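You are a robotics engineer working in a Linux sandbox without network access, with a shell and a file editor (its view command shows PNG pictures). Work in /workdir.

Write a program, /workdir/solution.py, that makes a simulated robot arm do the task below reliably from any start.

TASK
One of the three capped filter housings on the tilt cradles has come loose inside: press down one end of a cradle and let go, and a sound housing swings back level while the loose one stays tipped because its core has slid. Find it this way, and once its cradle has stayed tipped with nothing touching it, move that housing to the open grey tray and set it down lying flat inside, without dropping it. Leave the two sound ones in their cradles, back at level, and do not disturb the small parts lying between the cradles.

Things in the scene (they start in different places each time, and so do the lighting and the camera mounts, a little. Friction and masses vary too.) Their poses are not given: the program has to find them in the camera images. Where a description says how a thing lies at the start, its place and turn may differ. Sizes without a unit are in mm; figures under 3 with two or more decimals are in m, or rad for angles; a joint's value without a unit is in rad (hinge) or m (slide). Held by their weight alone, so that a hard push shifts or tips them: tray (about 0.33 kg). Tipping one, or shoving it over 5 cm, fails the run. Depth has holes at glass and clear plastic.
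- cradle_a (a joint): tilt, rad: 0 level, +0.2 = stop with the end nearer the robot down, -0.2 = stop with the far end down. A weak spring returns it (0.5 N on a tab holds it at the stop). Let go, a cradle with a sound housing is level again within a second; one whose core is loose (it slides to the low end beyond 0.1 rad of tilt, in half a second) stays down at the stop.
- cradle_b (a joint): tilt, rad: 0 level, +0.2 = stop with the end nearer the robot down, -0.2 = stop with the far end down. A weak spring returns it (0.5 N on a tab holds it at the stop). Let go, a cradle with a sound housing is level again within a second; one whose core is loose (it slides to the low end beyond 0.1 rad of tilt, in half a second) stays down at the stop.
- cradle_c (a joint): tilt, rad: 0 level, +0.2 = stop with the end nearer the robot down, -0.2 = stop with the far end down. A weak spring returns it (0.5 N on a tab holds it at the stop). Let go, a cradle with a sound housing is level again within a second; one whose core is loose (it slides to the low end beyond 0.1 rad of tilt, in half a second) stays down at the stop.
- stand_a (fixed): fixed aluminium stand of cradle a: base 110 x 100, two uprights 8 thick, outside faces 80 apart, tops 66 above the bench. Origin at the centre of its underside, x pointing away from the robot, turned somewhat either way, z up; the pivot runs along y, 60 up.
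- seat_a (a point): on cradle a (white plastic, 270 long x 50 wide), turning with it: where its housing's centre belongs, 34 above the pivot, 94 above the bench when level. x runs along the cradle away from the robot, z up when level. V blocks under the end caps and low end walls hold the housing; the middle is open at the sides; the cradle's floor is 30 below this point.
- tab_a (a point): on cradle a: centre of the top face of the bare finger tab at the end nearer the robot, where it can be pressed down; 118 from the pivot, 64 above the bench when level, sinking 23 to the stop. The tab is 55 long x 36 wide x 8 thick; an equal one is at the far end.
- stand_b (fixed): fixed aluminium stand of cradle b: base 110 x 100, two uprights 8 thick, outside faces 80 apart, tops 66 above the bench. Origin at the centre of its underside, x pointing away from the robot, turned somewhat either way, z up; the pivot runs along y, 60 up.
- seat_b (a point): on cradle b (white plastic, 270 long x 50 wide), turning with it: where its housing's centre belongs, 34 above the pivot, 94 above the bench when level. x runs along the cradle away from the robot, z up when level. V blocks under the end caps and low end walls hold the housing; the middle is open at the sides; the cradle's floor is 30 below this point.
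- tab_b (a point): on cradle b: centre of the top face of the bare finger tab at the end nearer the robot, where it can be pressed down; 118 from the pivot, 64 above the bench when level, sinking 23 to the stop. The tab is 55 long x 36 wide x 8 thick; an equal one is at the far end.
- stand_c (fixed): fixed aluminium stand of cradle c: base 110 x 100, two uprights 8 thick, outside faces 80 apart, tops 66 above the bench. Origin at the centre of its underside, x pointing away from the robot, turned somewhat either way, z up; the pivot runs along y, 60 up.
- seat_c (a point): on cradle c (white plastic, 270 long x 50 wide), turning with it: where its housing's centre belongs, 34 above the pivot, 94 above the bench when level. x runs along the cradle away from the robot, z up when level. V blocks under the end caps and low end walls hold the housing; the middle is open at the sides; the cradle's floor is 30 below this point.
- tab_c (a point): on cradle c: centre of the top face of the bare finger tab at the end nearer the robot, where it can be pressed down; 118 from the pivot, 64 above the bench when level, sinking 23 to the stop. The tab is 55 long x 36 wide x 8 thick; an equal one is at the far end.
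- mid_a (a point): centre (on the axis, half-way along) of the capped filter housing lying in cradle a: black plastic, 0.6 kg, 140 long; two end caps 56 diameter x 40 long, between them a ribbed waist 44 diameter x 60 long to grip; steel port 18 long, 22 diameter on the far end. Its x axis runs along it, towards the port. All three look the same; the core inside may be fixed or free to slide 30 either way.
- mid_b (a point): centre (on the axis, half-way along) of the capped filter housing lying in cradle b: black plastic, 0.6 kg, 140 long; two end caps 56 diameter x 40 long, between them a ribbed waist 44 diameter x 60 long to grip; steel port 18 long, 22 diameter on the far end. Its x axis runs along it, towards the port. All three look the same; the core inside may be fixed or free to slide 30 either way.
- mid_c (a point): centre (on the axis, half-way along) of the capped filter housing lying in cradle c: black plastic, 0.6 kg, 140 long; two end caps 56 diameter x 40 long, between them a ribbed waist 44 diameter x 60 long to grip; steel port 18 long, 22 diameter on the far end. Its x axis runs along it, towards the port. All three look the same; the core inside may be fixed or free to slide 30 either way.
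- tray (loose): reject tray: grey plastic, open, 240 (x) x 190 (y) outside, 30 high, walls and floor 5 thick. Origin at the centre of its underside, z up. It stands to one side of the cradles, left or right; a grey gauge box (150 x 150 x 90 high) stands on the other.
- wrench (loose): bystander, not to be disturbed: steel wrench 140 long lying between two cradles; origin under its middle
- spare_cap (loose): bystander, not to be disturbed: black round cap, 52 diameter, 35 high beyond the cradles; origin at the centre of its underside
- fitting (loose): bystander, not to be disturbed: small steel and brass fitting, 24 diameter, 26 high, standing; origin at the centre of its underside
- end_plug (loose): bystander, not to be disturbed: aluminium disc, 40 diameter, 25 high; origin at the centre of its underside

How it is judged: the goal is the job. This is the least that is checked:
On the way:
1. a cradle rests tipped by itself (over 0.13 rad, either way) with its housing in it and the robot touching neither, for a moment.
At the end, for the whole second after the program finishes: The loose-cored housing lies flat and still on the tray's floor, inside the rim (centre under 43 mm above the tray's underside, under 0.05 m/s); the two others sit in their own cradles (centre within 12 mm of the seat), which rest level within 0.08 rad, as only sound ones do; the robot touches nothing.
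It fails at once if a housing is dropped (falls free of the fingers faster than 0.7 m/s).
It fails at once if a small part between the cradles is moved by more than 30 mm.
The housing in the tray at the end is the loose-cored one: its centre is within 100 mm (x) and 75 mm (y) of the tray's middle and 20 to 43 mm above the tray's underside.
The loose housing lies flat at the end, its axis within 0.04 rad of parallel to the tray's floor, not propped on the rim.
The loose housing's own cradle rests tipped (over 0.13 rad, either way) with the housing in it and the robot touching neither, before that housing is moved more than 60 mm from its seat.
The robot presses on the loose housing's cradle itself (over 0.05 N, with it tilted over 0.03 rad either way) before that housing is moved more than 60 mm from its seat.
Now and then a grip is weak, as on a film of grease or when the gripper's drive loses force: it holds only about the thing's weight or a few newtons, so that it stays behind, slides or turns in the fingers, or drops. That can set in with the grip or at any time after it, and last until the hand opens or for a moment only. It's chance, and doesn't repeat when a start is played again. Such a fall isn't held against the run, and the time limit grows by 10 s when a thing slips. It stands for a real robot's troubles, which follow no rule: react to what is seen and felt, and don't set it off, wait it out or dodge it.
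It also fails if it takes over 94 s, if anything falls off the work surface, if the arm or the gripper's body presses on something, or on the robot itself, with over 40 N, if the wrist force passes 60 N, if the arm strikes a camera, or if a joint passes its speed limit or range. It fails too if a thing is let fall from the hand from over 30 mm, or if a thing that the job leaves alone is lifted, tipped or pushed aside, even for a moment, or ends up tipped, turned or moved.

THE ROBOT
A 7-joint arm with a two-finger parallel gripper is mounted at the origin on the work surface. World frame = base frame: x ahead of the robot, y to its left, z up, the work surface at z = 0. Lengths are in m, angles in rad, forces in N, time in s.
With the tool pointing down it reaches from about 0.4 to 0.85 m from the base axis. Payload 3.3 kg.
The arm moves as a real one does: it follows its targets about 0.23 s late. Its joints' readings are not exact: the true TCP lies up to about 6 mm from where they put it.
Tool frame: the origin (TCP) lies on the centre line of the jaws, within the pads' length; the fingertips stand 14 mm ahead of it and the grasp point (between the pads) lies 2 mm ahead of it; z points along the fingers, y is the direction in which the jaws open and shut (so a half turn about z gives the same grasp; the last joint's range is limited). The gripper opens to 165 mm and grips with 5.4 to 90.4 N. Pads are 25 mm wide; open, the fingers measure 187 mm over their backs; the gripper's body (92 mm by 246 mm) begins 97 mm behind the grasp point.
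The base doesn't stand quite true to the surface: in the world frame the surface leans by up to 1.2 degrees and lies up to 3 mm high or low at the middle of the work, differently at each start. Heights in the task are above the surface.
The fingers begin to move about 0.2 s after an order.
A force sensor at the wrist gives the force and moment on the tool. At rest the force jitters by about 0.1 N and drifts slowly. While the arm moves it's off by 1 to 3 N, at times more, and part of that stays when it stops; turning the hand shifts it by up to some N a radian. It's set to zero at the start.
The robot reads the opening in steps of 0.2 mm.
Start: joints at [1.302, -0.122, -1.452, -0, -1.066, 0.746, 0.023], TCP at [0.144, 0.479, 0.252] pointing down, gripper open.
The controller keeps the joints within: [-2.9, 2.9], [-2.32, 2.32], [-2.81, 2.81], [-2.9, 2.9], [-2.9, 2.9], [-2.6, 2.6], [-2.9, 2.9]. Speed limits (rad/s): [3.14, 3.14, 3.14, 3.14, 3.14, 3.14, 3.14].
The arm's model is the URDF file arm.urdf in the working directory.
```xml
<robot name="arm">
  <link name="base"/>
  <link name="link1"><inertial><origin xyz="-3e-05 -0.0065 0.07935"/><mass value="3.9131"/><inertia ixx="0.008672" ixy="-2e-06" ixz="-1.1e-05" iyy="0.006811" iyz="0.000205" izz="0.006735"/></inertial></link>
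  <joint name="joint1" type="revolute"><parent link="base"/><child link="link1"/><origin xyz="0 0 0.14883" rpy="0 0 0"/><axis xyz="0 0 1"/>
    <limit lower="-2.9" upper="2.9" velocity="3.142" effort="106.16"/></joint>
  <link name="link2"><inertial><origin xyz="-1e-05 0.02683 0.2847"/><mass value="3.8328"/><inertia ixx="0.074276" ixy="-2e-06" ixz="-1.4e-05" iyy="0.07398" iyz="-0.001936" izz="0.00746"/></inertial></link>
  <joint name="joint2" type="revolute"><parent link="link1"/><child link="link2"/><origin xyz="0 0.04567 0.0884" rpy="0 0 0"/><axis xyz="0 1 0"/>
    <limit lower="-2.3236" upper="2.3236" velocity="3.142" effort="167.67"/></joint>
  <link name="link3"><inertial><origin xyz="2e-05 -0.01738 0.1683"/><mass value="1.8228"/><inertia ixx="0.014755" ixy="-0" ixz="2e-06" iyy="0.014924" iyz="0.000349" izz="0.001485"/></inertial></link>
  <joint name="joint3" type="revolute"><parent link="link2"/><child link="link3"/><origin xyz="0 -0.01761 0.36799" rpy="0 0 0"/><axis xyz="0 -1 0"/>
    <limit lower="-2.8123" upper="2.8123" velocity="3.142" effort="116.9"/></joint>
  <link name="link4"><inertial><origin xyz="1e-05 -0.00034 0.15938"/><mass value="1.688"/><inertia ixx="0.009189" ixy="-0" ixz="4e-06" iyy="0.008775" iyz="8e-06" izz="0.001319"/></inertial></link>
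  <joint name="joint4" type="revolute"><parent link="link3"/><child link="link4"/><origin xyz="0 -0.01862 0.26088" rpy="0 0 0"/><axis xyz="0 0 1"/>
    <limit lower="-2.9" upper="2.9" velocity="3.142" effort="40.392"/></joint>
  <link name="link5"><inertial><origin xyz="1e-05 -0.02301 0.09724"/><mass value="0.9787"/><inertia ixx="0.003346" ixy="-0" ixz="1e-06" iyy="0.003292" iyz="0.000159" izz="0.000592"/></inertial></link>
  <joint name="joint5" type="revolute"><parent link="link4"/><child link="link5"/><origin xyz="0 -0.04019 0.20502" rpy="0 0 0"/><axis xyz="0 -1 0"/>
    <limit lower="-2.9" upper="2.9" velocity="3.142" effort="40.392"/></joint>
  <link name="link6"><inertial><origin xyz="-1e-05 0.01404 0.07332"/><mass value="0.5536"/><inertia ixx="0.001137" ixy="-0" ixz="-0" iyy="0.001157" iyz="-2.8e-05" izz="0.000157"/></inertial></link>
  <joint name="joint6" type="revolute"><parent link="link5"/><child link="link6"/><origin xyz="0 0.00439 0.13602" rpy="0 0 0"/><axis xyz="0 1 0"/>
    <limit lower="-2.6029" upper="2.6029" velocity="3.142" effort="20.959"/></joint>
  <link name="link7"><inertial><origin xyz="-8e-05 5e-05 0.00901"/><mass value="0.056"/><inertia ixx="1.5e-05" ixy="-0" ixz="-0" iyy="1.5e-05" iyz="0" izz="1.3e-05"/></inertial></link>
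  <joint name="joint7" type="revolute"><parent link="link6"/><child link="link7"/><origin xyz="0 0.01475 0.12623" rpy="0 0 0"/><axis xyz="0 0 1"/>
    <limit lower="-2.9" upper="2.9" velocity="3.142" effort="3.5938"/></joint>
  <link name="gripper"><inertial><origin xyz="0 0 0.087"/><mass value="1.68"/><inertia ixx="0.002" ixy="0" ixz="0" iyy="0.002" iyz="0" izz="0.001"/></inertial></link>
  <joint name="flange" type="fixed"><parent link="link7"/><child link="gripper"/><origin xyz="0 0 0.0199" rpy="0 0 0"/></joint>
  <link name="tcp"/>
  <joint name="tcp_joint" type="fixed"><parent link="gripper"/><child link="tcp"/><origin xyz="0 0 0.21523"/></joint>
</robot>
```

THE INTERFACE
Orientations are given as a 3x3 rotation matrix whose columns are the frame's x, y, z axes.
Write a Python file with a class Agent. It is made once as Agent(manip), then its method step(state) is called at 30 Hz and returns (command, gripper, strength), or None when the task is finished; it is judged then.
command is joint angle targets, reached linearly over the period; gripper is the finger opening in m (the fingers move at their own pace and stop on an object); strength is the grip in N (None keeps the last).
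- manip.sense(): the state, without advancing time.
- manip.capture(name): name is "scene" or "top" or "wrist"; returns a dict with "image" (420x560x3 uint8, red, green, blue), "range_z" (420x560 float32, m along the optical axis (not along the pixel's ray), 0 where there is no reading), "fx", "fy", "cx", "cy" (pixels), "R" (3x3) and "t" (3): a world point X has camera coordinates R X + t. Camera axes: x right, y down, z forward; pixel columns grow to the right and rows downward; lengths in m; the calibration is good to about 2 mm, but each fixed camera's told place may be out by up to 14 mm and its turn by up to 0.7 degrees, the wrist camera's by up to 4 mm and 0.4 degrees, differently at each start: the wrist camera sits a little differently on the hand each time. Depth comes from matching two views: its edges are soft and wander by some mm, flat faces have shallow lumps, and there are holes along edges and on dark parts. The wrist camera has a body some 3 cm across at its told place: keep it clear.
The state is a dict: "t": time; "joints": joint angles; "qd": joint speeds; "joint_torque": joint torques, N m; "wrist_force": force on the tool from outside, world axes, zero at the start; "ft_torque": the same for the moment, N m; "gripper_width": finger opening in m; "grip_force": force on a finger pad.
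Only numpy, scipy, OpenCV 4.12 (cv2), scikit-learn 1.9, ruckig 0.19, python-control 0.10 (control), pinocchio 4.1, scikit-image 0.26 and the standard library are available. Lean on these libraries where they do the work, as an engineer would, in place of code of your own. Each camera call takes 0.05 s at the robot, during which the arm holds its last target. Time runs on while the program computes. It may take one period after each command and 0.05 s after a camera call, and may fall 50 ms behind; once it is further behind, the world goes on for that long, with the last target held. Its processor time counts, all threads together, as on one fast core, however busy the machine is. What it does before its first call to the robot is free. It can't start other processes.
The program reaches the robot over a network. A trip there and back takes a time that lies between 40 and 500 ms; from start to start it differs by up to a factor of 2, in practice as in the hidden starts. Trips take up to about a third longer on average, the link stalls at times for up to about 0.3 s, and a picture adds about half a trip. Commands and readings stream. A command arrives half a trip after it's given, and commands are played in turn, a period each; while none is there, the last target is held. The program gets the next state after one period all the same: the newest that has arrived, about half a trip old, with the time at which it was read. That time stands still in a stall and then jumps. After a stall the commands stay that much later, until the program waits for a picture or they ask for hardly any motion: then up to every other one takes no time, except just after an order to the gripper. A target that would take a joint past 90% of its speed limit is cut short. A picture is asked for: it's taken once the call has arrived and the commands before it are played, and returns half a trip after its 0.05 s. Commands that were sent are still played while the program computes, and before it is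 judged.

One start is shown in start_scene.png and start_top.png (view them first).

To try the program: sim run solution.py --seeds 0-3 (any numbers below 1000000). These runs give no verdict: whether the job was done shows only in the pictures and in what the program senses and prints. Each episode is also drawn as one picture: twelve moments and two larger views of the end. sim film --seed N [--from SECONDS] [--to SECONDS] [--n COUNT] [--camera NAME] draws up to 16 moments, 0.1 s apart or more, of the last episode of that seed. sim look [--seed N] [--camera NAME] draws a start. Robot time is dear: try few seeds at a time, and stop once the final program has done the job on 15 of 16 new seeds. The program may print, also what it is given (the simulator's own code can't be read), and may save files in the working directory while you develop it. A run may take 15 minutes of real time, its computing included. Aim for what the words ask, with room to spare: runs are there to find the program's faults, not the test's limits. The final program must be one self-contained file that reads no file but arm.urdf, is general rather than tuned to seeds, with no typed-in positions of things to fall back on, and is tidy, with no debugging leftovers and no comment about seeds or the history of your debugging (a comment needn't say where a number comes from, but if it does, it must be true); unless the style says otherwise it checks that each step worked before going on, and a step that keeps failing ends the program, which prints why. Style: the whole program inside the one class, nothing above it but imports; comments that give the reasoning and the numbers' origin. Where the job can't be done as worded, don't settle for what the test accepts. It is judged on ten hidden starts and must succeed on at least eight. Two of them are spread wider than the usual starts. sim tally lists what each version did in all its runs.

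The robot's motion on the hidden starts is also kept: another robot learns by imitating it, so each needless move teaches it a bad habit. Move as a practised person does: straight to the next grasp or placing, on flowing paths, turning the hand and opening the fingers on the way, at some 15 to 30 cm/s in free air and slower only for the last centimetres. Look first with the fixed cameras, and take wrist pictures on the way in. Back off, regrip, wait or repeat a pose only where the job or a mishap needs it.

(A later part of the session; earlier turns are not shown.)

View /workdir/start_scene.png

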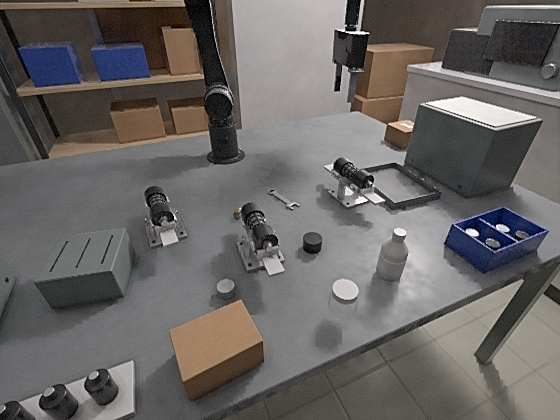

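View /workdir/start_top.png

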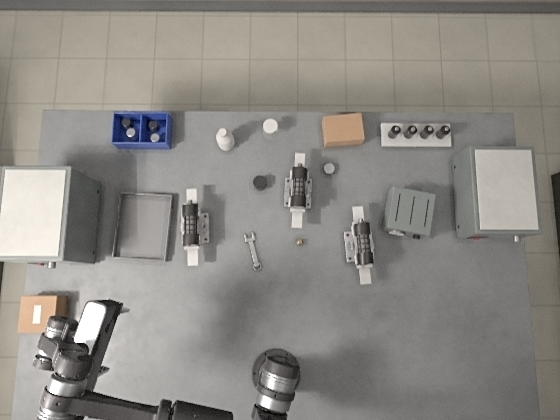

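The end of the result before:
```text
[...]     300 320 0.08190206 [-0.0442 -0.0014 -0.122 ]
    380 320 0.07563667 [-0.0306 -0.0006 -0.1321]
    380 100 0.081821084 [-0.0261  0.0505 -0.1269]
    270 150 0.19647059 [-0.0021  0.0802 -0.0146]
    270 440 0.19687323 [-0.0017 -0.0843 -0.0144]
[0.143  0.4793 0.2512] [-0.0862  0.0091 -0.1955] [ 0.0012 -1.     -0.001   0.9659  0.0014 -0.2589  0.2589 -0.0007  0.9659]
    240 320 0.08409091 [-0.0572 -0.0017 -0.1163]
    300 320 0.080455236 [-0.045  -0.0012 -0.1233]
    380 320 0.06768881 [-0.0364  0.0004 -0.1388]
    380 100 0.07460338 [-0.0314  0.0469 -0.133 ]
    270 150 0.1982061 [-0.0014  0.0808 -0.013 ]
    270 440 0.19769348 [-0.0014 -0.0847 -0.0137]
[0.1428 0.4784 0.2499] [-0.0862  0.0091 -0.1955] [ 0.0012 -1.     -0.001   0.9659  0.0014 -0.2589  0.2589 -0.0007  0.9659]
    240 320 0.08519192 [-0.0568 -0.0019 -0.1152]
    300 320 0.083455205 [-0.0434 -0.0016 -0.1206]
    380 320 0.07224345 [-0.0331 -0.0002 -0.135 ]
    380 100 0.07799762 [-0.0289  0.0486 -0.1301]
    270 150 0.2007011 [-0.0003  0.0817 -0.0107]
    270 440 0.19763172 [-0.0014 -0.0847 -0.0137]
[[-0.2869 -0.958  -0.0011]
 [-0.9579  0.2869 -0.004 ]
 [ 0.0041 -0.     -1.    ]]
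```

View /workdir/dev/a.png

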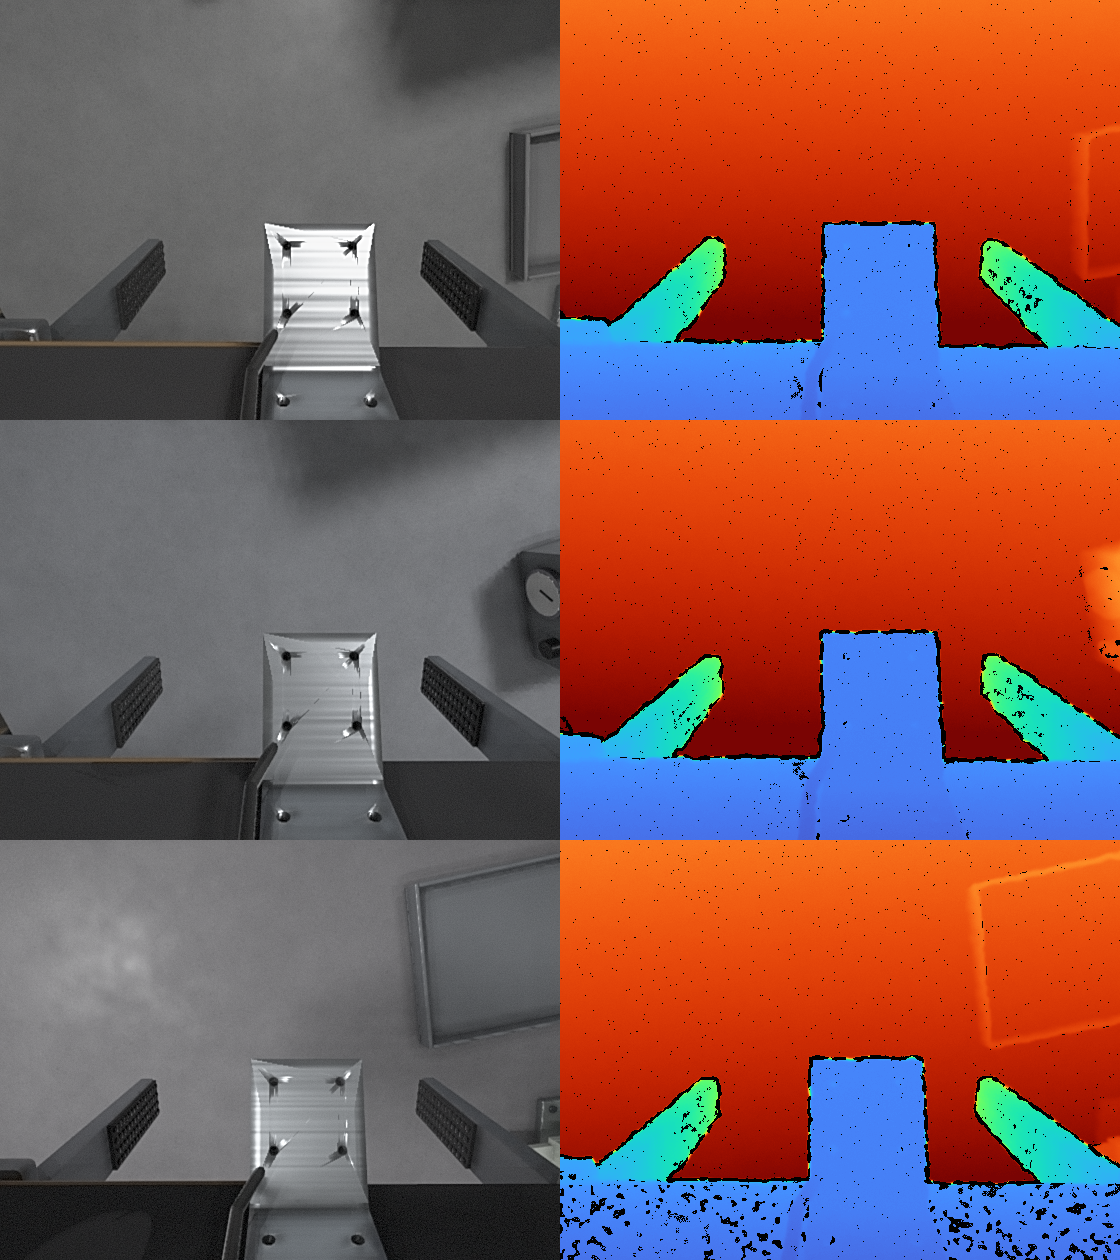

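```bash
cd /workdir; cat > dev/s.py <<'E'
import numpy as np,pickle,glob,cv2,time
from scipy import ndimage
np.set_printoptions(precision=4,suppress=True,linewidth=150)
fs=sorted(glob.glob('dev/g_*.pkl'))
def cloud(c):
    z=c['range_z'];v,u=np.nonzero(z>0);z=z[v,u]
    P=np.stack([(u-c['cx'])/c['fx']*z,(v-c['cy'])/c['fy']*z,z],-1)
    return (P-c['t'])@c['R']
def plane(P):
    P=P[np.abs(P[:,2])<.05][::7];A=np.c_[P[:,:2],np.ones(len(P))];k=np.ones(len(P),bool)
    for tol in(.02,.01,.006,.005,.005):
        c=np.linalg.lstsq(A[k],P[k,2],rcond=None)[0];k=np.abs(A@c-P[:,2])<tol
    return c
G=.005;O=np.array([.1,-.9]);N=(190,360)
def hmap(P):
    ij=np.round((P[:,:2]-O)/G).astype(int);k=(ij>=0).all(1)&(ij<N).all(1)
    P=P[k];ij=ij[k];c=plane(P);h=P[:,2]-P[:,:2]@c[:2]-c[2]
    H=np.full(N,-1.,'f4');np.maximum.at(H,tuple(ij.T),h.astype('f4'))
    idx=ndimage.distance_transform_edt(H<-.5,return_distances=False,return_indices=True)
    return H[tuple(idx)],c
def match(H,fn,yaws):
    g=np.arange(-32,33)*G;X,Y=np.meshgrid(g,g,indexing='ij');S=[]
    for a in yaws:
        K=fn(np.abs(X*np.cos(a)+Y*np.sin(a)),np.abs(-X*np.sin(a)+Y*np.cos(a)))
        S.append(sum(cv2.filter2D(h,-1,k.astype('f4'),borderType=cv2.BORDER_REPLICATE) for h,k in zip(H,K)))
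    S=np.array(S);return S.max(0),yaws[S.argmax(0)]
nm=lambda m:m/m.sum()
def cr(x,y): return [nm((x<.068)&(y<.02))-nm((x<.07)&(y>.045)&(y<.06))-nm((x>.095)&(x<.13)&(y<.015)), nm((x>.095)&(x<.135)&(y<.015))-nm((x>.095)&(x<.135)&(y>.03)&(y<.045))]
def tr(x,y):
    d=np.maximum(x-.1175,y-.0925);return [nm(abs(d)<.005)-.7*nm((d<-.015))-.3*nm((d>.015)&(d<.025))]
rows=[]
for f in fs:
    d=pickle.load(open(f,'rb'));t=time.process_time()
    H,c=hmap(cloud(d['top']));H2,c2=hmap(cloud(d['scene']));print(c,c2)
    S,A=match([((H>.09)&(H<.145)).astype('f4'),((H>.04)&(H<.09)).astype('f4')],cr,np.arange(-1.,1.01,.08))
    im=cv2.applyColorMap(np.clip((H+.01)/.14*255,0,255).astype('u1'),cv2.COLORMAP_TURBO)
    for n in range(4):
        i,j=np.unravel_index(S.argmax(),N);print('  cr',S[i,j],O+G*np.array([i,j]),A[i,j]);a=A[i,j];cv2.circle(S,(int(j),int(i)),18,0,-1)
    Hc=np.clip(H,-.005,.015);Hc[H>.045]=0
    S,A=match([Hc],tr,np.arange(-1.56,1.57,.06))
    for n in range(2):
        i,j=np.unravel_index(S.argmax(),N);print('  tr',S[i,j],O+G*np.array([i,j]),A[i,j]);cv2.circle(S,(int(j),int(i)),25,0,-1)
    print(time.process_time()-t)
    rows.append(np.hstack([im,cv2.applyColorMap(np.clip((H2+.01)/.14*255,0,255).astype('u1'),cv2.COLORMAP_TURBO)])[::-1])
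cv2.imwrite('dev/a.png',cv2.resize(np.vstack(rows[:4]),None,fx=2,fy=2,interpolation=0))
E
OMP_NUM_THREADS=1 python dev/s.py
```

View /workdir/dev/a.png

```text
[0.008  0.0159 0.0005] [ 0.0022  0.024  -0.008 ]
  cr 1.9269891 [0.53  0.185] -0.2000000000000004
  cr 1.9248753 [ 0.64 -0.27] -0.04000000000000048
  cr 1.8970039 [0.585 0.025] -0.12000000000000044
  cr 1.314932 [0.17 0.77] -0.28000000000000036
  tr 0.008347554 [0.555 0.365] -0.11999999999999877
  tr 0.005520092 [ 0.49  -0.405] -1.38
5.444799598
[ 0.0177 -0.0027 -0.0075] [ 0.022   0.0014 -0.0227]
  cr 1.934343 [ 0.635 -0.11 ] -0.28000000000000036
  cr 1.8808504 [ 0.455 -0.3  ] -0.5200000000000002
  cr 1.8600233 [0.57  0.085] -0.28000000000000036
  cr 1.110178 [0.1  0.71] -0.6000000000000002
  tr 0.008082745 [ 0.505 -0.505] -0.11999999999999877
  tr 0.006183392 [0.49  0.385] 1.3322676295501878e-15
3.197907936999999
[-0.0216  0.0083  0.0101] [-0.0156  0.0034  0.0001]
  cr 1.8822005 [ 0.495 -0.24 ] 0.03999999999999959
  cr 1.8618722 [0.61  0.135] 0.4399999999999993
  cr 1.7420638 [0.49  0.245] -0.2000000000000004
  cr 0.82772017 [0.585 0.23 ] -0.4400000000000003
  tr 0.007557653 [0.425 0.51 ] -0.11999999999999877
  tr 0.007465507 [ 0.525 -0.405] -1.56
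3.467391205
[-0.0025  0.0143  0.0174] [-0.0083  0.0196  0.0215]
  cr 1.9406878 [ 0.655 -0.195] -0.2000000000000004
  cr 1.9208684 [ 0.565 -0.025] -0.2000000000000004
  cr 1.9194112 [0.605 0.34 ] 0.5999999999999992
  cr 1.0535445 [0.16 0.78] -0.3600000000000003
  tr 0.00723638 [0.445 0.51 ] 1.3322676295501878e-15
  tr 0.0055698035 [ 0.52  -0.385] 1.4400000000000026
3.0492790789999997
[-0.0012  0.0184 -0.0098] [-0.0052  0.0112  0.0062]
  cr 1.958904 [ 0.655 -0.07 ] -0.4400000000000003
  cr 1.8764892 [0.565 0.16 ] -0.28000000000000036
  cr 1.8509505 [ 0.485 -0.25 ] 0.11999999999999944
  cr 0.9270834 [ 0.86  -0.155] -0.3600000000000003
  tr 0.0077933045 [0.535 0.38 ] 0.060000000000001386
  tr 0.006727664 [ 0.46  -0.415] -1.44
2.9596866750000004
[-0.0144  0.0002 -0.0034] [-0.0201 -0.0049  0.0224]
  cr 1.9421936 [ 0.61 -0.19] 0.1999999999999993
  cr 1.937692 [0.54 0.17] -0.12000000000000044
  cr 1.9210901 [0.545 0.01 ] -0.5200000000000002
  cr 0.9060284 [0.765 0.11 ] -0.4400000000000003
  tr 0.006641385 [0.545 0.445] 1.3322676295501878e-15
  tr 0.0061818063 [1.045 0.445] 1.3322676295501878e-15
2.8809633600000026
```

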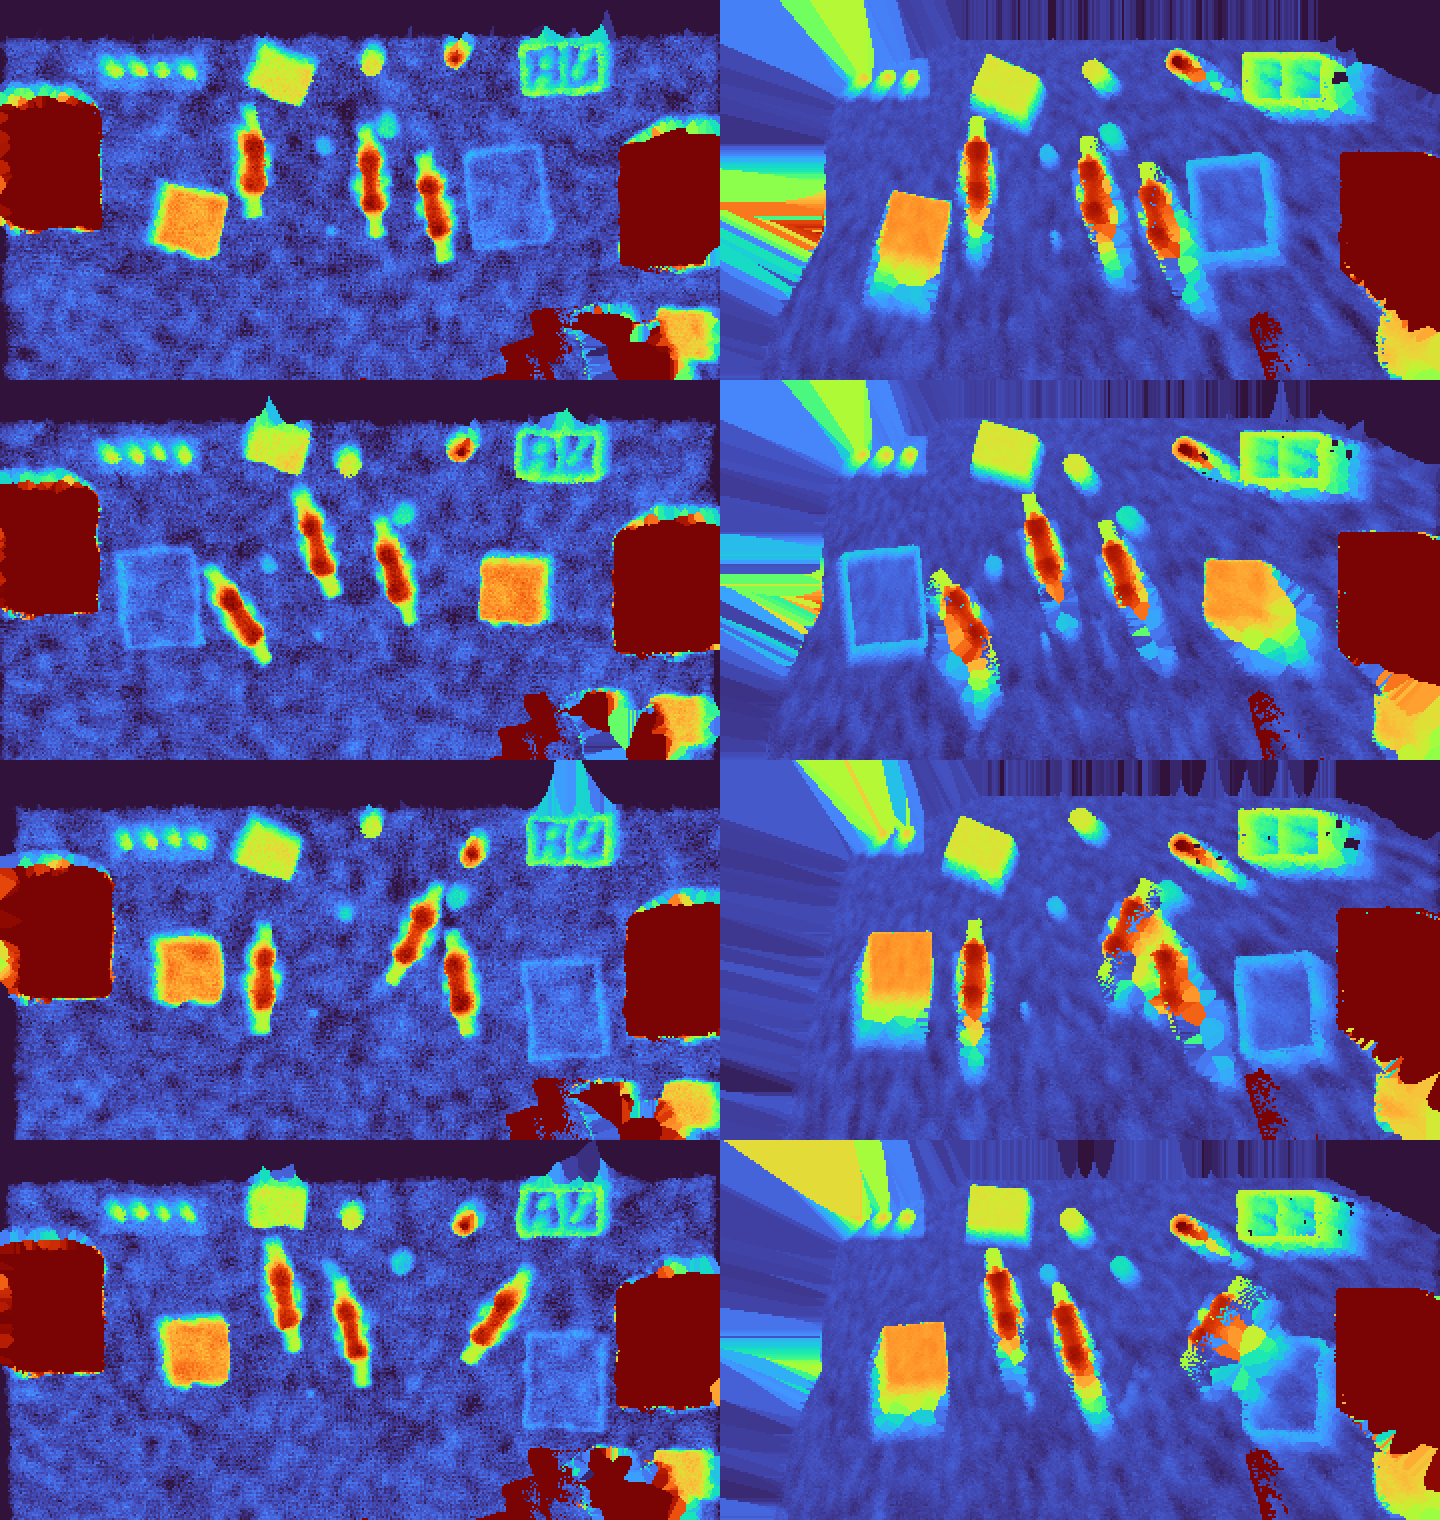

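```bash
cd /workdir; cat > dev/core.py <<'E'
import cv2
import numpy as np
import pinocchio as pin
from scipy import fft, ndimage
from scipy.optimize import least_squares
from scipy.spatial.transform import Rotation, Slerp


class Core:
    DT = 1 / 30
    CELL = 0.005
    MAP_ORIGIN = np.array([0.05, -0.9])
    MAP_SHAPE = (192, 360)
    def __init__(self, manip):
        cv2.setNumThreads(1)
        self.manip = manip
        self.model = pin.buildModelFromUrdf("arm.urdf")
        self.data = self.model.createData()
        self.tcp = self.model.getFrameId("tcp")
        self.cradle_bank = self.template_bank(self.cradle_template, np.arange(-1.2, 1.21, 0.06))
        self.tray_bank = self.template_bank(self.tray_template, np.arange(-1.55, 1.56, 0.05))
        if manip is None: return
        self.state = manip.sense()
        self.q = np.array(self.state["joints"])
        self.posture = self.q.copy()
        self.opening, self.strength = self.state["gripper_width"], 20.0
        self.script = self.job()

    def step(self, state):
        self.state = state
        try:
            next(self.script)
        except StopIteration:
            return None
        return self.q.copy(), self.opening, self.strength

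    def fk(self, q):
        pin.framesForwardKinematics(self.model, self.data, np.asarray(q))
        pose = self.data.oMf[self.tcp]
        return pose.translation.copy(), pose.rotation.copy()

    def ik(self, p, R):
        q = self.q.copy()
        for pull in (0.05, 0.0, 0.0):
            p_now, R_now = self.fk(q)
            error = np.r_[p - p_now, pin.log3(R @ R_now.T)]
            J = pin.computeFrameJacobian(self.model, self.data, q, self.tcp, pin.LOCAL_WORLD_ALIGNED)
            home = pull * (self.posture - q)
            q += home + J.T @ np.linalg.solve(J @ J.T + 1e-5 * np.eye(6), error - J @ home)
        return q

    @staticmethod
    def hand(axis):
        x = -axis / np.linalg.norm(axis)
        y = np.cross([0, 0, -1.0], x)
        y /= np.linalg.norm(y)
        return np.c_[x, y, np.cross(x, y)]

    def move(self, legs):
        p, R = self.fk(self.q)
        points, turns, times = [p], [R], [0.0]
        for p, R, speed in legs:
            angle = np.linalg.norm(pin.log3(R @ turns[-1].T))
            times.append(times[-1] + max(np.linalg.norm(p - points[-1]) / speed, angle / 1.2, 1e-3))
            points.append(p); turns.append(R)
        window = np.hanning(15)[1:-1]; window /= window.sum()
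        t = np.arange(0, times[-1] + self.DT, self.DT)
        rot = [pin.log3(R @ turns[0].T) for R in turns]
        path = np.array([np.interp(t, times, c) for c in np.c_[points, rot].T]).T
        path = np.pad(path, ((6, 6), (0, 0)), mode="edge")
        path = ndimage.convolve1d(path, window, axis=0, mode="nearest")
        for s in path[1:]:
            self.q = self.ik(s[:3], pin.exp3(s[3:]) @ turns[0])
            yield

    def wait(self, s):
        for _ in range(round(s / self.DT)): yield

    @staticmethod
    def cloud(shot, stride=1):
        z = shot["range_z"][::stride, ::stride]
        v, u = np.nonzero(z > 0)
        z = z[v, u]
        rays = np.c_[(u * stride - shot["cx"]) / shot["fx"], (v * stride - shot["cy"]) / shot["fy"], np.ones(len(z))]
        return (rays * z[:, None] - shot["t"]) @ shot["R"]

    @staticmethod
    def bench_plane(P):
        P = P[np.abs(P[:, 2]) < 0.05]
        P = P[::max(1, len(P) // 4000)]
        A = np.c_[P[:, :2], np.ones(len(P))]
        plane = np.array([0, 0, np.median(P[:, 2])])
        for band in (0.02, 0.01, 0.006, 0.004, 0.004):
            on = np.abs(A @ plane - P[:, 2]) < band
            plane = np.linalg.lstsq(A[on], P[on, 2], rcond=None)[0]
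        return plane

    def height_map(self, P):
        cells = np.round((P[:, :2] - self.MAP_ORIGIN) / self.CELL).astype(int)
        inside = ((cells >= 0) & (cells < self.MAP_SHAPE)).all(1)
        P, cells = P[inside], cells[inside]
        plane = self.bench_plane(P)
        H = np.full(self.MAP_SHAPE, -1.0)
        np.maximum.at(H, tuple(cells.T), P[:, 2] - P[:, :2] @ plane[:2] - plane[2])
        nearest = ndimage.distance_transform_edt(H < -0.5, return_distances=False, return_indices=True)
        return H[tuple(nearest)]

    def template_bank(self, template, yaws):
        X, Y = np.meshgrid(*[fft.fftfreq(n, 1 / n) * self.CELL for n in self.MAP_SHAPE], indexing="ij")
        return yaws, np.array([fft.rfft2(np.float32(template(np.abs(X * np.cos(a) + Y * np.sin(a)), np.abs(Y * np.cos(a) - X * np.sin(a))))) for a in yaws])

    @staticmethod
    def cradle_template(x, y):
        mean = lambda m: m / m.sum()
        tab = (x > 0.095) & (x < 0.135)
        return [mean((x < 0.068) & (y < 0.02)) - mean((x < 0.07) & (y > 0.045) & (y < 0.06)) - mean(tab & (y < 0.015)),
                mean(tab & (y < 0.015)) - mean(tab & (y > 0.03) & (y < 0.045))]

    @staticmethod
    def tray_template(x, y):
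        mean = lambda m: m / m.sum()
        d = np.maximum(x - 0.1175, y - 0.0925)
        return [mean(np.abs(d) < 0.005) - 0.7 * mean(d < -0.015) - 0.3 * mean((d > 0.015) & (d < 0.025)), -2 * mean(d < 0)]

    def best_matches(self, layers, bank, count):
        yaws, spectra = bank
        scores = fft.irfft2((spectra * fft.rfft2(np.float32(layers))).sum(1), self.MAP_SHAPE)
        best = scores.max(0)
        xy = self.MAP_ORIGIN + self.CELL * np.moveaxis(np.indices(self.MAP_SHAPE), 0, -1)
        best[np.abs(np.linalg.norm(xy, axis=2) - 0.62) > 0.3] = -9
        found = []
        for _ in range(count):
            i, j = np.unravel_index(best.argmax(), best.shape)
            found.append((best[i, j], xy[i, j], yaws[scores[:, i, j].argmax()]))
            best[np.linalg.norm(xy - xy[i, j], axis=2) < 0.09] = -9
        return found

    def survey(self, shot):
        H = self.height_map(self.cloud(shot))
        cr = self.best_matches([(H > 0.09) & (H < 0.145), (H > 0.04) & (H < 0.09)], self.cradle_bank, 4)
        tr = self.best_matches([np.clip(H, -0.005, 0.015) / 0.015 * (H < 0.045), np.abs(H) > 0.045], self.tray_bank, 2)
        return cr, tr
E
cat > dev/t.py <<'E'
import sys,glob,pickle,time;sys.path.insert(0,'dev')
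from core import *
np.set_printoptions(precision=3,suppress=True,linewidth=150)
a=Core(None)
for f in sorted(glob.glob('dev/g_*.pkl')):
    d=pickle.load(open(f,'rb'));t=time.process_time();cr,tr=a.survey(d['top']);print(time.process_time()-t,[round(float(c[0]),2) for c in cr],tr)
E
OMP_NUM_THREADS=1 python dev/t.py
cat dev/core.py > dev/p1.py; cat >> dev/p1.py <<'E'
import pickle,time
class Agent(Core):
    def step(s,st):
        r=Core.step(s,st)
        s.log.append((st,s.q.copy()))
        if r is None: pickle.dump((s.log,s.shots),open('dev/p_%d.pkl'%time.time_ns(),'wb'))
        return r
    def cap(s,n,tag):
        c=s.manip.capture(n);s.shots.append((tag,c,s.manip.sense(),s.ref));return c
    def job(s):
        s.shots=[];s.ref=None
        cr,tr=s.survey(s.cap('top','top'));s.cap('wrist','start')
        s.opening=0
        for _,xy,yaw in sorted(cr[:3],key=lambda c:-c[1][1]):
            s.ref=(xy,yaw)
            ax=np.array([np.cos(yaw),np.sin(yaw),0]);R=s.hand(ax)
            yield from s.move([(np.r_[xy,.19]-.11*ax,R,.28)])
            s.cap('wrist','moving')
            yield from s.wait(.8)
            s.cap('wrist','still')
        yield from s.move([(np.r_[xy,.1]-.122*ax,R,.2)])
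        yield from s.wait(.5)
        s.cap('wrist','low')
    log=[]
E
sim run dev/p1.py --seeds 1-2
```

```text
0.6096629789999999 [1.92, 1.9, 1.87, 1.26] [(np.float32(0.5444406), array([0.555, 0.365]), np.float64(-0.09999999999999876)), (np.float32(0.3483764), array([ 0.7  , -0.405]), np.float64(0.2000000000000015))]
0.32885585299999986 [1.96, 1.94, 1.91, 0.98] [(np.float32(0.55262244), array([ 0.505, -0.505]), np.float64(-0.09999999999999876)), (np.float32(0.26225185), array([ 0.69 , -0.255]), np.float64(-0.1499999999999988))]
0.23584344800000023 [1.92, 1.87, 1.76, 1.1] [(np.float32(0.51927245), array([0.425, 0.51 ]), np.float64(-0.09999999999999876)), (np.float32(0.3081005), array([ 0.715, -0.425]), np.float64(1.4500000000000026))]
0.2243639879999999 [1.95, 1.93, 1.92, 1.16] [(np.float32(0.4815541), array([0.445, 0.51 ]), np.float64(0.05000000000000138)), (np.float32(0.2583712), array([ 0.725, -0.455]), np.float64(-0.04999999999999871))]
0.20022632500000004 [1.96, 1.88, 1.86, 1.0] [(np.float32(0.5179923), array([0.535, 0.38 ]), np.float64(0.05000000000000138)), (np.float32(0.29320842), array([ 0.7  , -0.305]), np.float64(0.6000000000000021))]
0.19204810800000072 [1.96, 1.94, 1.92, 1.05] [(np.float32(0.44143033), array([0.545, 0.445]), np.float64(-0.04999999999999871)), (np.float32(0.3129646), array([ 0.71 , -0.495]), np.float64(0.05000000000000138))]
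seed 1: ran (11.11 s, 0.13 s of it while the program computed)
  peaks (forces smoothed over 0.04 s; joint_speed as a share of its limit): {'wrist_N': 2.22, 'joint_speed': 0.43}
seed 2: ran (10.83 s, 0.18 s of it while the program computed)
  peaks (forces smoothed over 0.04 s; joint_speed as a share of its limit): {'wrist_N': 2.43, 'joint_speed': 0.21}
seed 1 drawn, picture: /workdir/pics/film_8_1.png
seed 2 drawn, picture: /workdir/pics/film_8_2.png
2 run
```

```bash
cd /workdir; cat > dev/t2.py <<'E'
import sys,glob,pickle,time;sys.path.insert(0,'dev')
from core import *
np.set_printoptions(precision=4,suppress=True,linewidth=150)
a=Core(None)
rows=[];rows2=[]
for f in sorted(glob.glob('dev/p_*.pkl')):
    log,shots=pickle.load(open(f,'rb'))
    for st,q in log[-30::6]+log[:100:8]:
        print(st['t'],a.fk(st['joints'])[0]-a.fk(q)[0],st['wrist_force'],st['gripper_width'])
    for tag,c,st,ref in shots[2:]:
        P=a.cloud(c);pl=a.bench_plane(P);print(tag,st['t'],pl,-c['R'].T@c['t'])
        xy,yaw=ref;L=np.c_[(P[:,:2]-xy)@np.array([[np.cos(yaw),-np.sin(yaw)],[np.sin(yaw),np.cos(yaw)]]),P[:,2]-P[:,:2]@pl[:2]-pl[2]]
        im=np.zeros((420,700,3),'u1');k=(abs(L[:,0])<.17)&(abs(L[:,1])<.06)&(L[:,2]<.14)
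        L=L[k];col=cv2.applyColorMap(np.clip(L[:,2]/.13*255,0,255).astype('u1'),cv2.COLORMAP_TURBO)[:,0]
        im[(L[:,1]*2000+120).astype(int),(L[:,0]*2000+350).astype(int)]=col
        top=L[L[:,2]>.116];y0=np.median(top[:,1]);k=abs(L[:,1]-y0)<.004
        im[np.clip((419-(L[k,2]-.04)*2000),0,419).astype(int),(L[k,0]*2000+350).astype(int)]=255
        if tag!='still' or len(rows)<2: rows.append(np.hstack([c['image'][...,::-1],im]))
cv2.imwrite('dev/a.png',np.vstack(rows[:2]+rows[3:5]))
E
python dev/t2.py
```

View /workdir/dev/a.png

```text
8.4083 [ 0.0064 -0.0005  0.0425] [ 0.4803 -0.2668  1.3091] 0.000406
8.6083 [ 0.0077 -0.0004  0.0514] [ 0.2134 -0.5391 -0.4664] 0.000406
8.8083 [ 0.0038 -0.      0.0279] [ 0.0314 -0.9485 -0.0029] 0.000406
9.0083 [-0.0002  0.0006  0.0077] [-1.1304 -0.0045 -0.3732] 0.000406
9.2083 [0.0001 0.     0.0021] [-0.0533 -0.5174 -0.4455] 0.000406
0.0 [-0.  0.  0.] [0. 0. 0.] 0.165242
0.675 [-0.0203  0.0205  0.0045] [-0.0906  0.0973 -0.1187] 0.164836
0.9417 [-0.0527  0.0542  0.0122] [-1.4266  0.4854  0.6269] 0.103936
1.2083 [-0.0588  0.0616  0.0141] [-1.592  -0.6223  0.1819] 0.033292
1.475 [-0.0593  0.0627  0.0143] [ 0.4743  0.0237 -1.7772] 0.000406
1.7417 [-0.0597  0.0627  0.0142] [-0.4474 -0.852  -0.2514] 0.000406
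2.0083 [-0.0526  0.0547  0.0138] [-1.9105  0.6428 -0.9036] 0.000406
2.4083 [-0.0065  0.0038  0.0009] [-0.0085 -0.2942  0.0038] 0.000406
2.675 [-0.001   0.0004  0.0002] [-0.431  -0.2897 -0.1405] 0.000406
2.9417 [-0.001   0.0017  0.    ] [-0.6868  0.6995 -0.3725] 0.000406
3.3417 [-0.0003  0.0006 -0.    ] [ 0.2148 -0.5496  0.2325] 0.000406
3.6083 [-0.0112  0.0343 -0.    ] [-0.5     0.2943  0.3759] 0.000406
3.875 [-0.0217  0.0748  0.0012] [-0.6987  1.2589  0.9679] 0.000406
moving 2.375 [ 0.0171  0.0165 -0.0044] [0.4949 0.2104 0.3877]
still 3.3083 [ 0.0165  0.0169 -0.0043] [0.5079 0.1938 0.3855]
moving 4.475 [ 0.0064  0.0154 -0.0004] [0.558  0.05   0.3857]
still 5.4083 [ 0.0062  0.0145 -0.0005] [0.5624 0.0374 0.3855]
moving 7.075 [ 0.007   0.0097 -0.0018] [ 0.608  -0.2467  0.3855]
still 8.0083 [ 0.0071  0.0097 -0.0019] [ 0.6113 -0.2605  0.3855]
low 9.5083 [ 0.007   0.0093 -0.0019] [ 0.5992 -0.2609  0.2961]
8.65 [ 0.007  -0.0008  0.0435] [-0.4215  0.1874  1.2923] 0.000406
8.85 [ 0.0078 -0.0004  0.0543] [-0.0211 -0.441   0.8466] 0.000406
9.05 [0.004 0.    0.03 ] [ 0.371   0.1664 -0.8139] 0.000406
9.25 [0.001  0.0001 0.0087] [-0.1176  0.4846 -0.3865] 0.000406
9.45 [ 0.0005 -0.0002  0.0025] [-0.5472  0.1702 -0.0607] 0.000406
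0.0 [-0.  0.  0.] [0. 0. 0.] 0.165242
0.6667 [-0.0204  0.0183  0.0051] [-0.8034  0.3805  0.252 ] 0.165242
0.9333 [-0.0551  0.0499  0.0133] [-1.7255  1.039  -0.2481] 0.105966
1.2 [-0.0627  0.0577  0.0156] [-0.3061  0.3511 -0.4648] 0.035525
1.4667 [-0.0636  0.0588  0.0159] [ 0.2866  1.1345 -1.0269] 0.000406
1.7333 [-0.0619  0.0553  0.015 ] [-0.6858  0.8116 -0.7482] 0.000406
2.0 [-0.0257  0.0211  0.0073] [ 1.2459 -1.3015 -0.6443] 0.000406
2.425 [-0.0016  0.0001  0.0006] [-0.4309  0.328  -0.1778] 0.000406
2.6917 [-0.0012  0.0012  0.0001] [-0.6038  0.2143 -0.0557] 0.000406
2.9583 [-0.0005  0.0006  0.    ] [-1.1077  0.3345 -0.0322] 0.000406
3.3917 [-0.0126  0.0174  0.    ] [-0.8981  0.5916 -0.0215] 0.000406
3.6583 [-0.0443  0.0609 -0.001 ] [-1.4933  1.4226 -0.7009] 0.000406
3.925 [-0.0531  0.0735 -0.0025] [-1.8735  0.5261 -1.6615] 0.000406
moving 2.1917 [-0.0137  0.0099  0.0121] [0.4561 0.2745 0.3895]
still 3.1583 [-0.0173  0.0104  0.0134] [0.4679 0.2586 0.3855]
moving 4.5167 [-0.0159  0.0013  0.0148] [0.5771 0.1421 0.3831]
still 5.475 [-0.0157  0.001   0.0149] [0.5841 0.1336 0.3854]
moving 7.2917 [-0.0149 -0.0008  0.0146] [ 0.4758 -0.2146  0.3847]
still 8.25 [-0.0147 -0.001   0.0145] [ 0.4712 -0.2308  0.3855]
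low 9.775 [-0.0143 -0.001   0.0138] [ 0.4593 -0.2309  0.2963]
```

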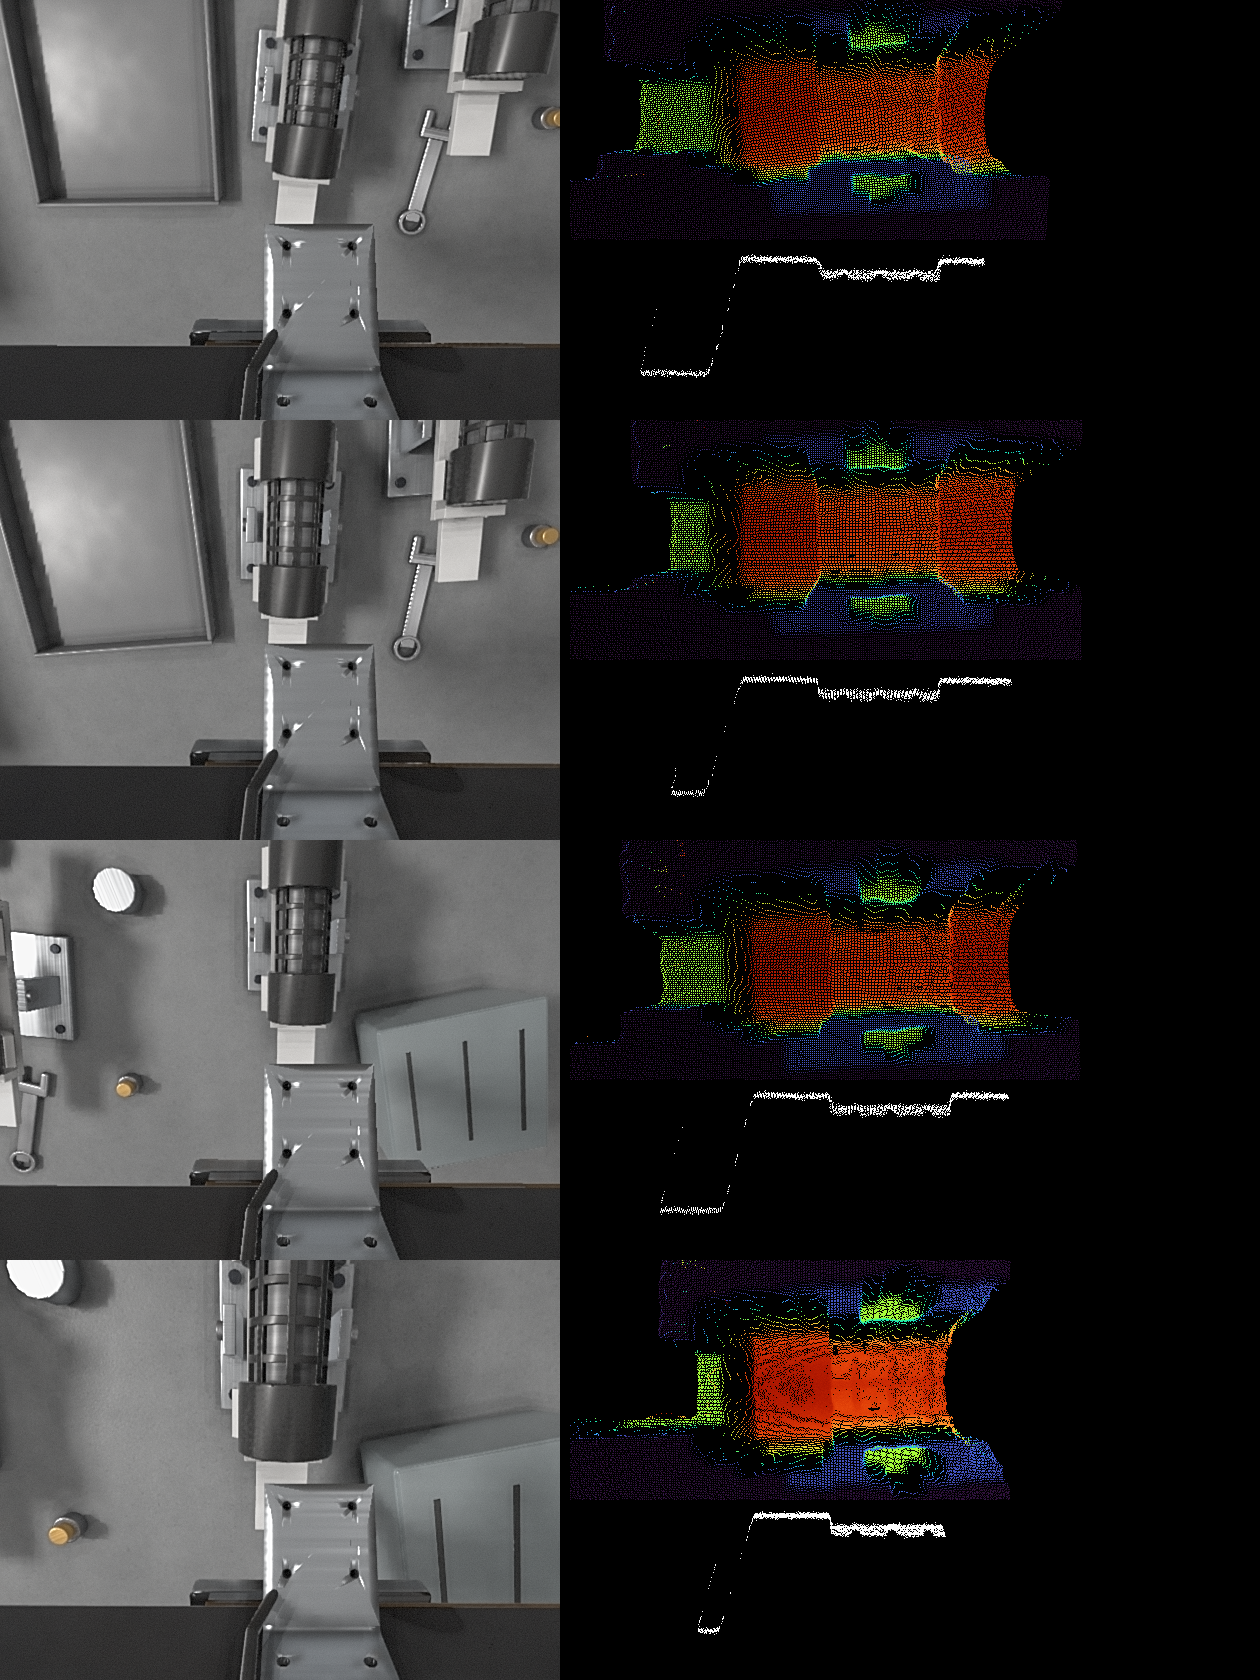

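```bash
cd /workdir; cat > dev/t3.py <<'E'
import sys,glob,pickle,time;sys.path.insert(0,'dev')
from core import *
np.set_printoptions(precision=1,suppress=True,linewidth=170)
a=Core(None)
ims=[]
for f in sorted(glob.glob('dev/g_*.pkl')):
    d=pickle.load(open(f,'rb'));c=d['wrist'];p,R=a.fk(d['s0']['joints']);L=(a.cloud(c)-p)@R*1000
    im=np.zeros((400,800,3),'u1')
    o=[]
    for s in(1,-1):
        F=L[(L[:,2]>-70)&(L[:,2]<40)&(s*L[:,1]>60)&(s*L[:,1]<110)&(abs(L[:,0])<30)]
        im[(F[:,2]*3+230).astype(int),(F[:,0]*3+(100 if s>0 else 300)).astype(int)]=255
        im[(F[:,2]*3+230).astype(int),((s*F[:,1]-82)*3+(500 if s>0 else 700)).astype(int)]=255
        K=F[(F[:,2]>-25)&(F[:,2]<5)];
        o+=[*np.percentile(K[:,0],[10,50,98]),np.median(K[abs(K[:,0])<7,1]),np.percentile(F[:,2],99)]
    im[272]=(0,0,255);im[:,100::200]=(0,255,0)
    print(np.array(o));ims.append(im)
cv2.imwrite('dev/a.png',np.hstack([np.vstack(ims[:3]),np.vstack(ims[3:])]))
E
python dev/t3.py
```

View /workdir/dev/a.png

```text
[-11.   -4.5  15.2  81.4  15.6  -9.7  -2.9  16.1 -84.5  15.8]
[-14.2  -8.   13.5  81.5  16.7 -13.6  -6.   13.7 -83.7  15.7]
[-12.2  -5.3  13.1  84.4  13.2 -11.8  -4.5  13.8 -80.9  14.7]
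[-10.9  -5.   17.2  80.9  17.5 -11.2  -4.2  13.4 -84.8  14.1]
[-16.4  -9.7   9.1  80.9  19.9 -15.5  -7.5  10.4 -84.8  16.4]
[-13.6  -7.   12.8  81.8  18.6 -13.8  -6.2  13.1 -84.   18.6]
```

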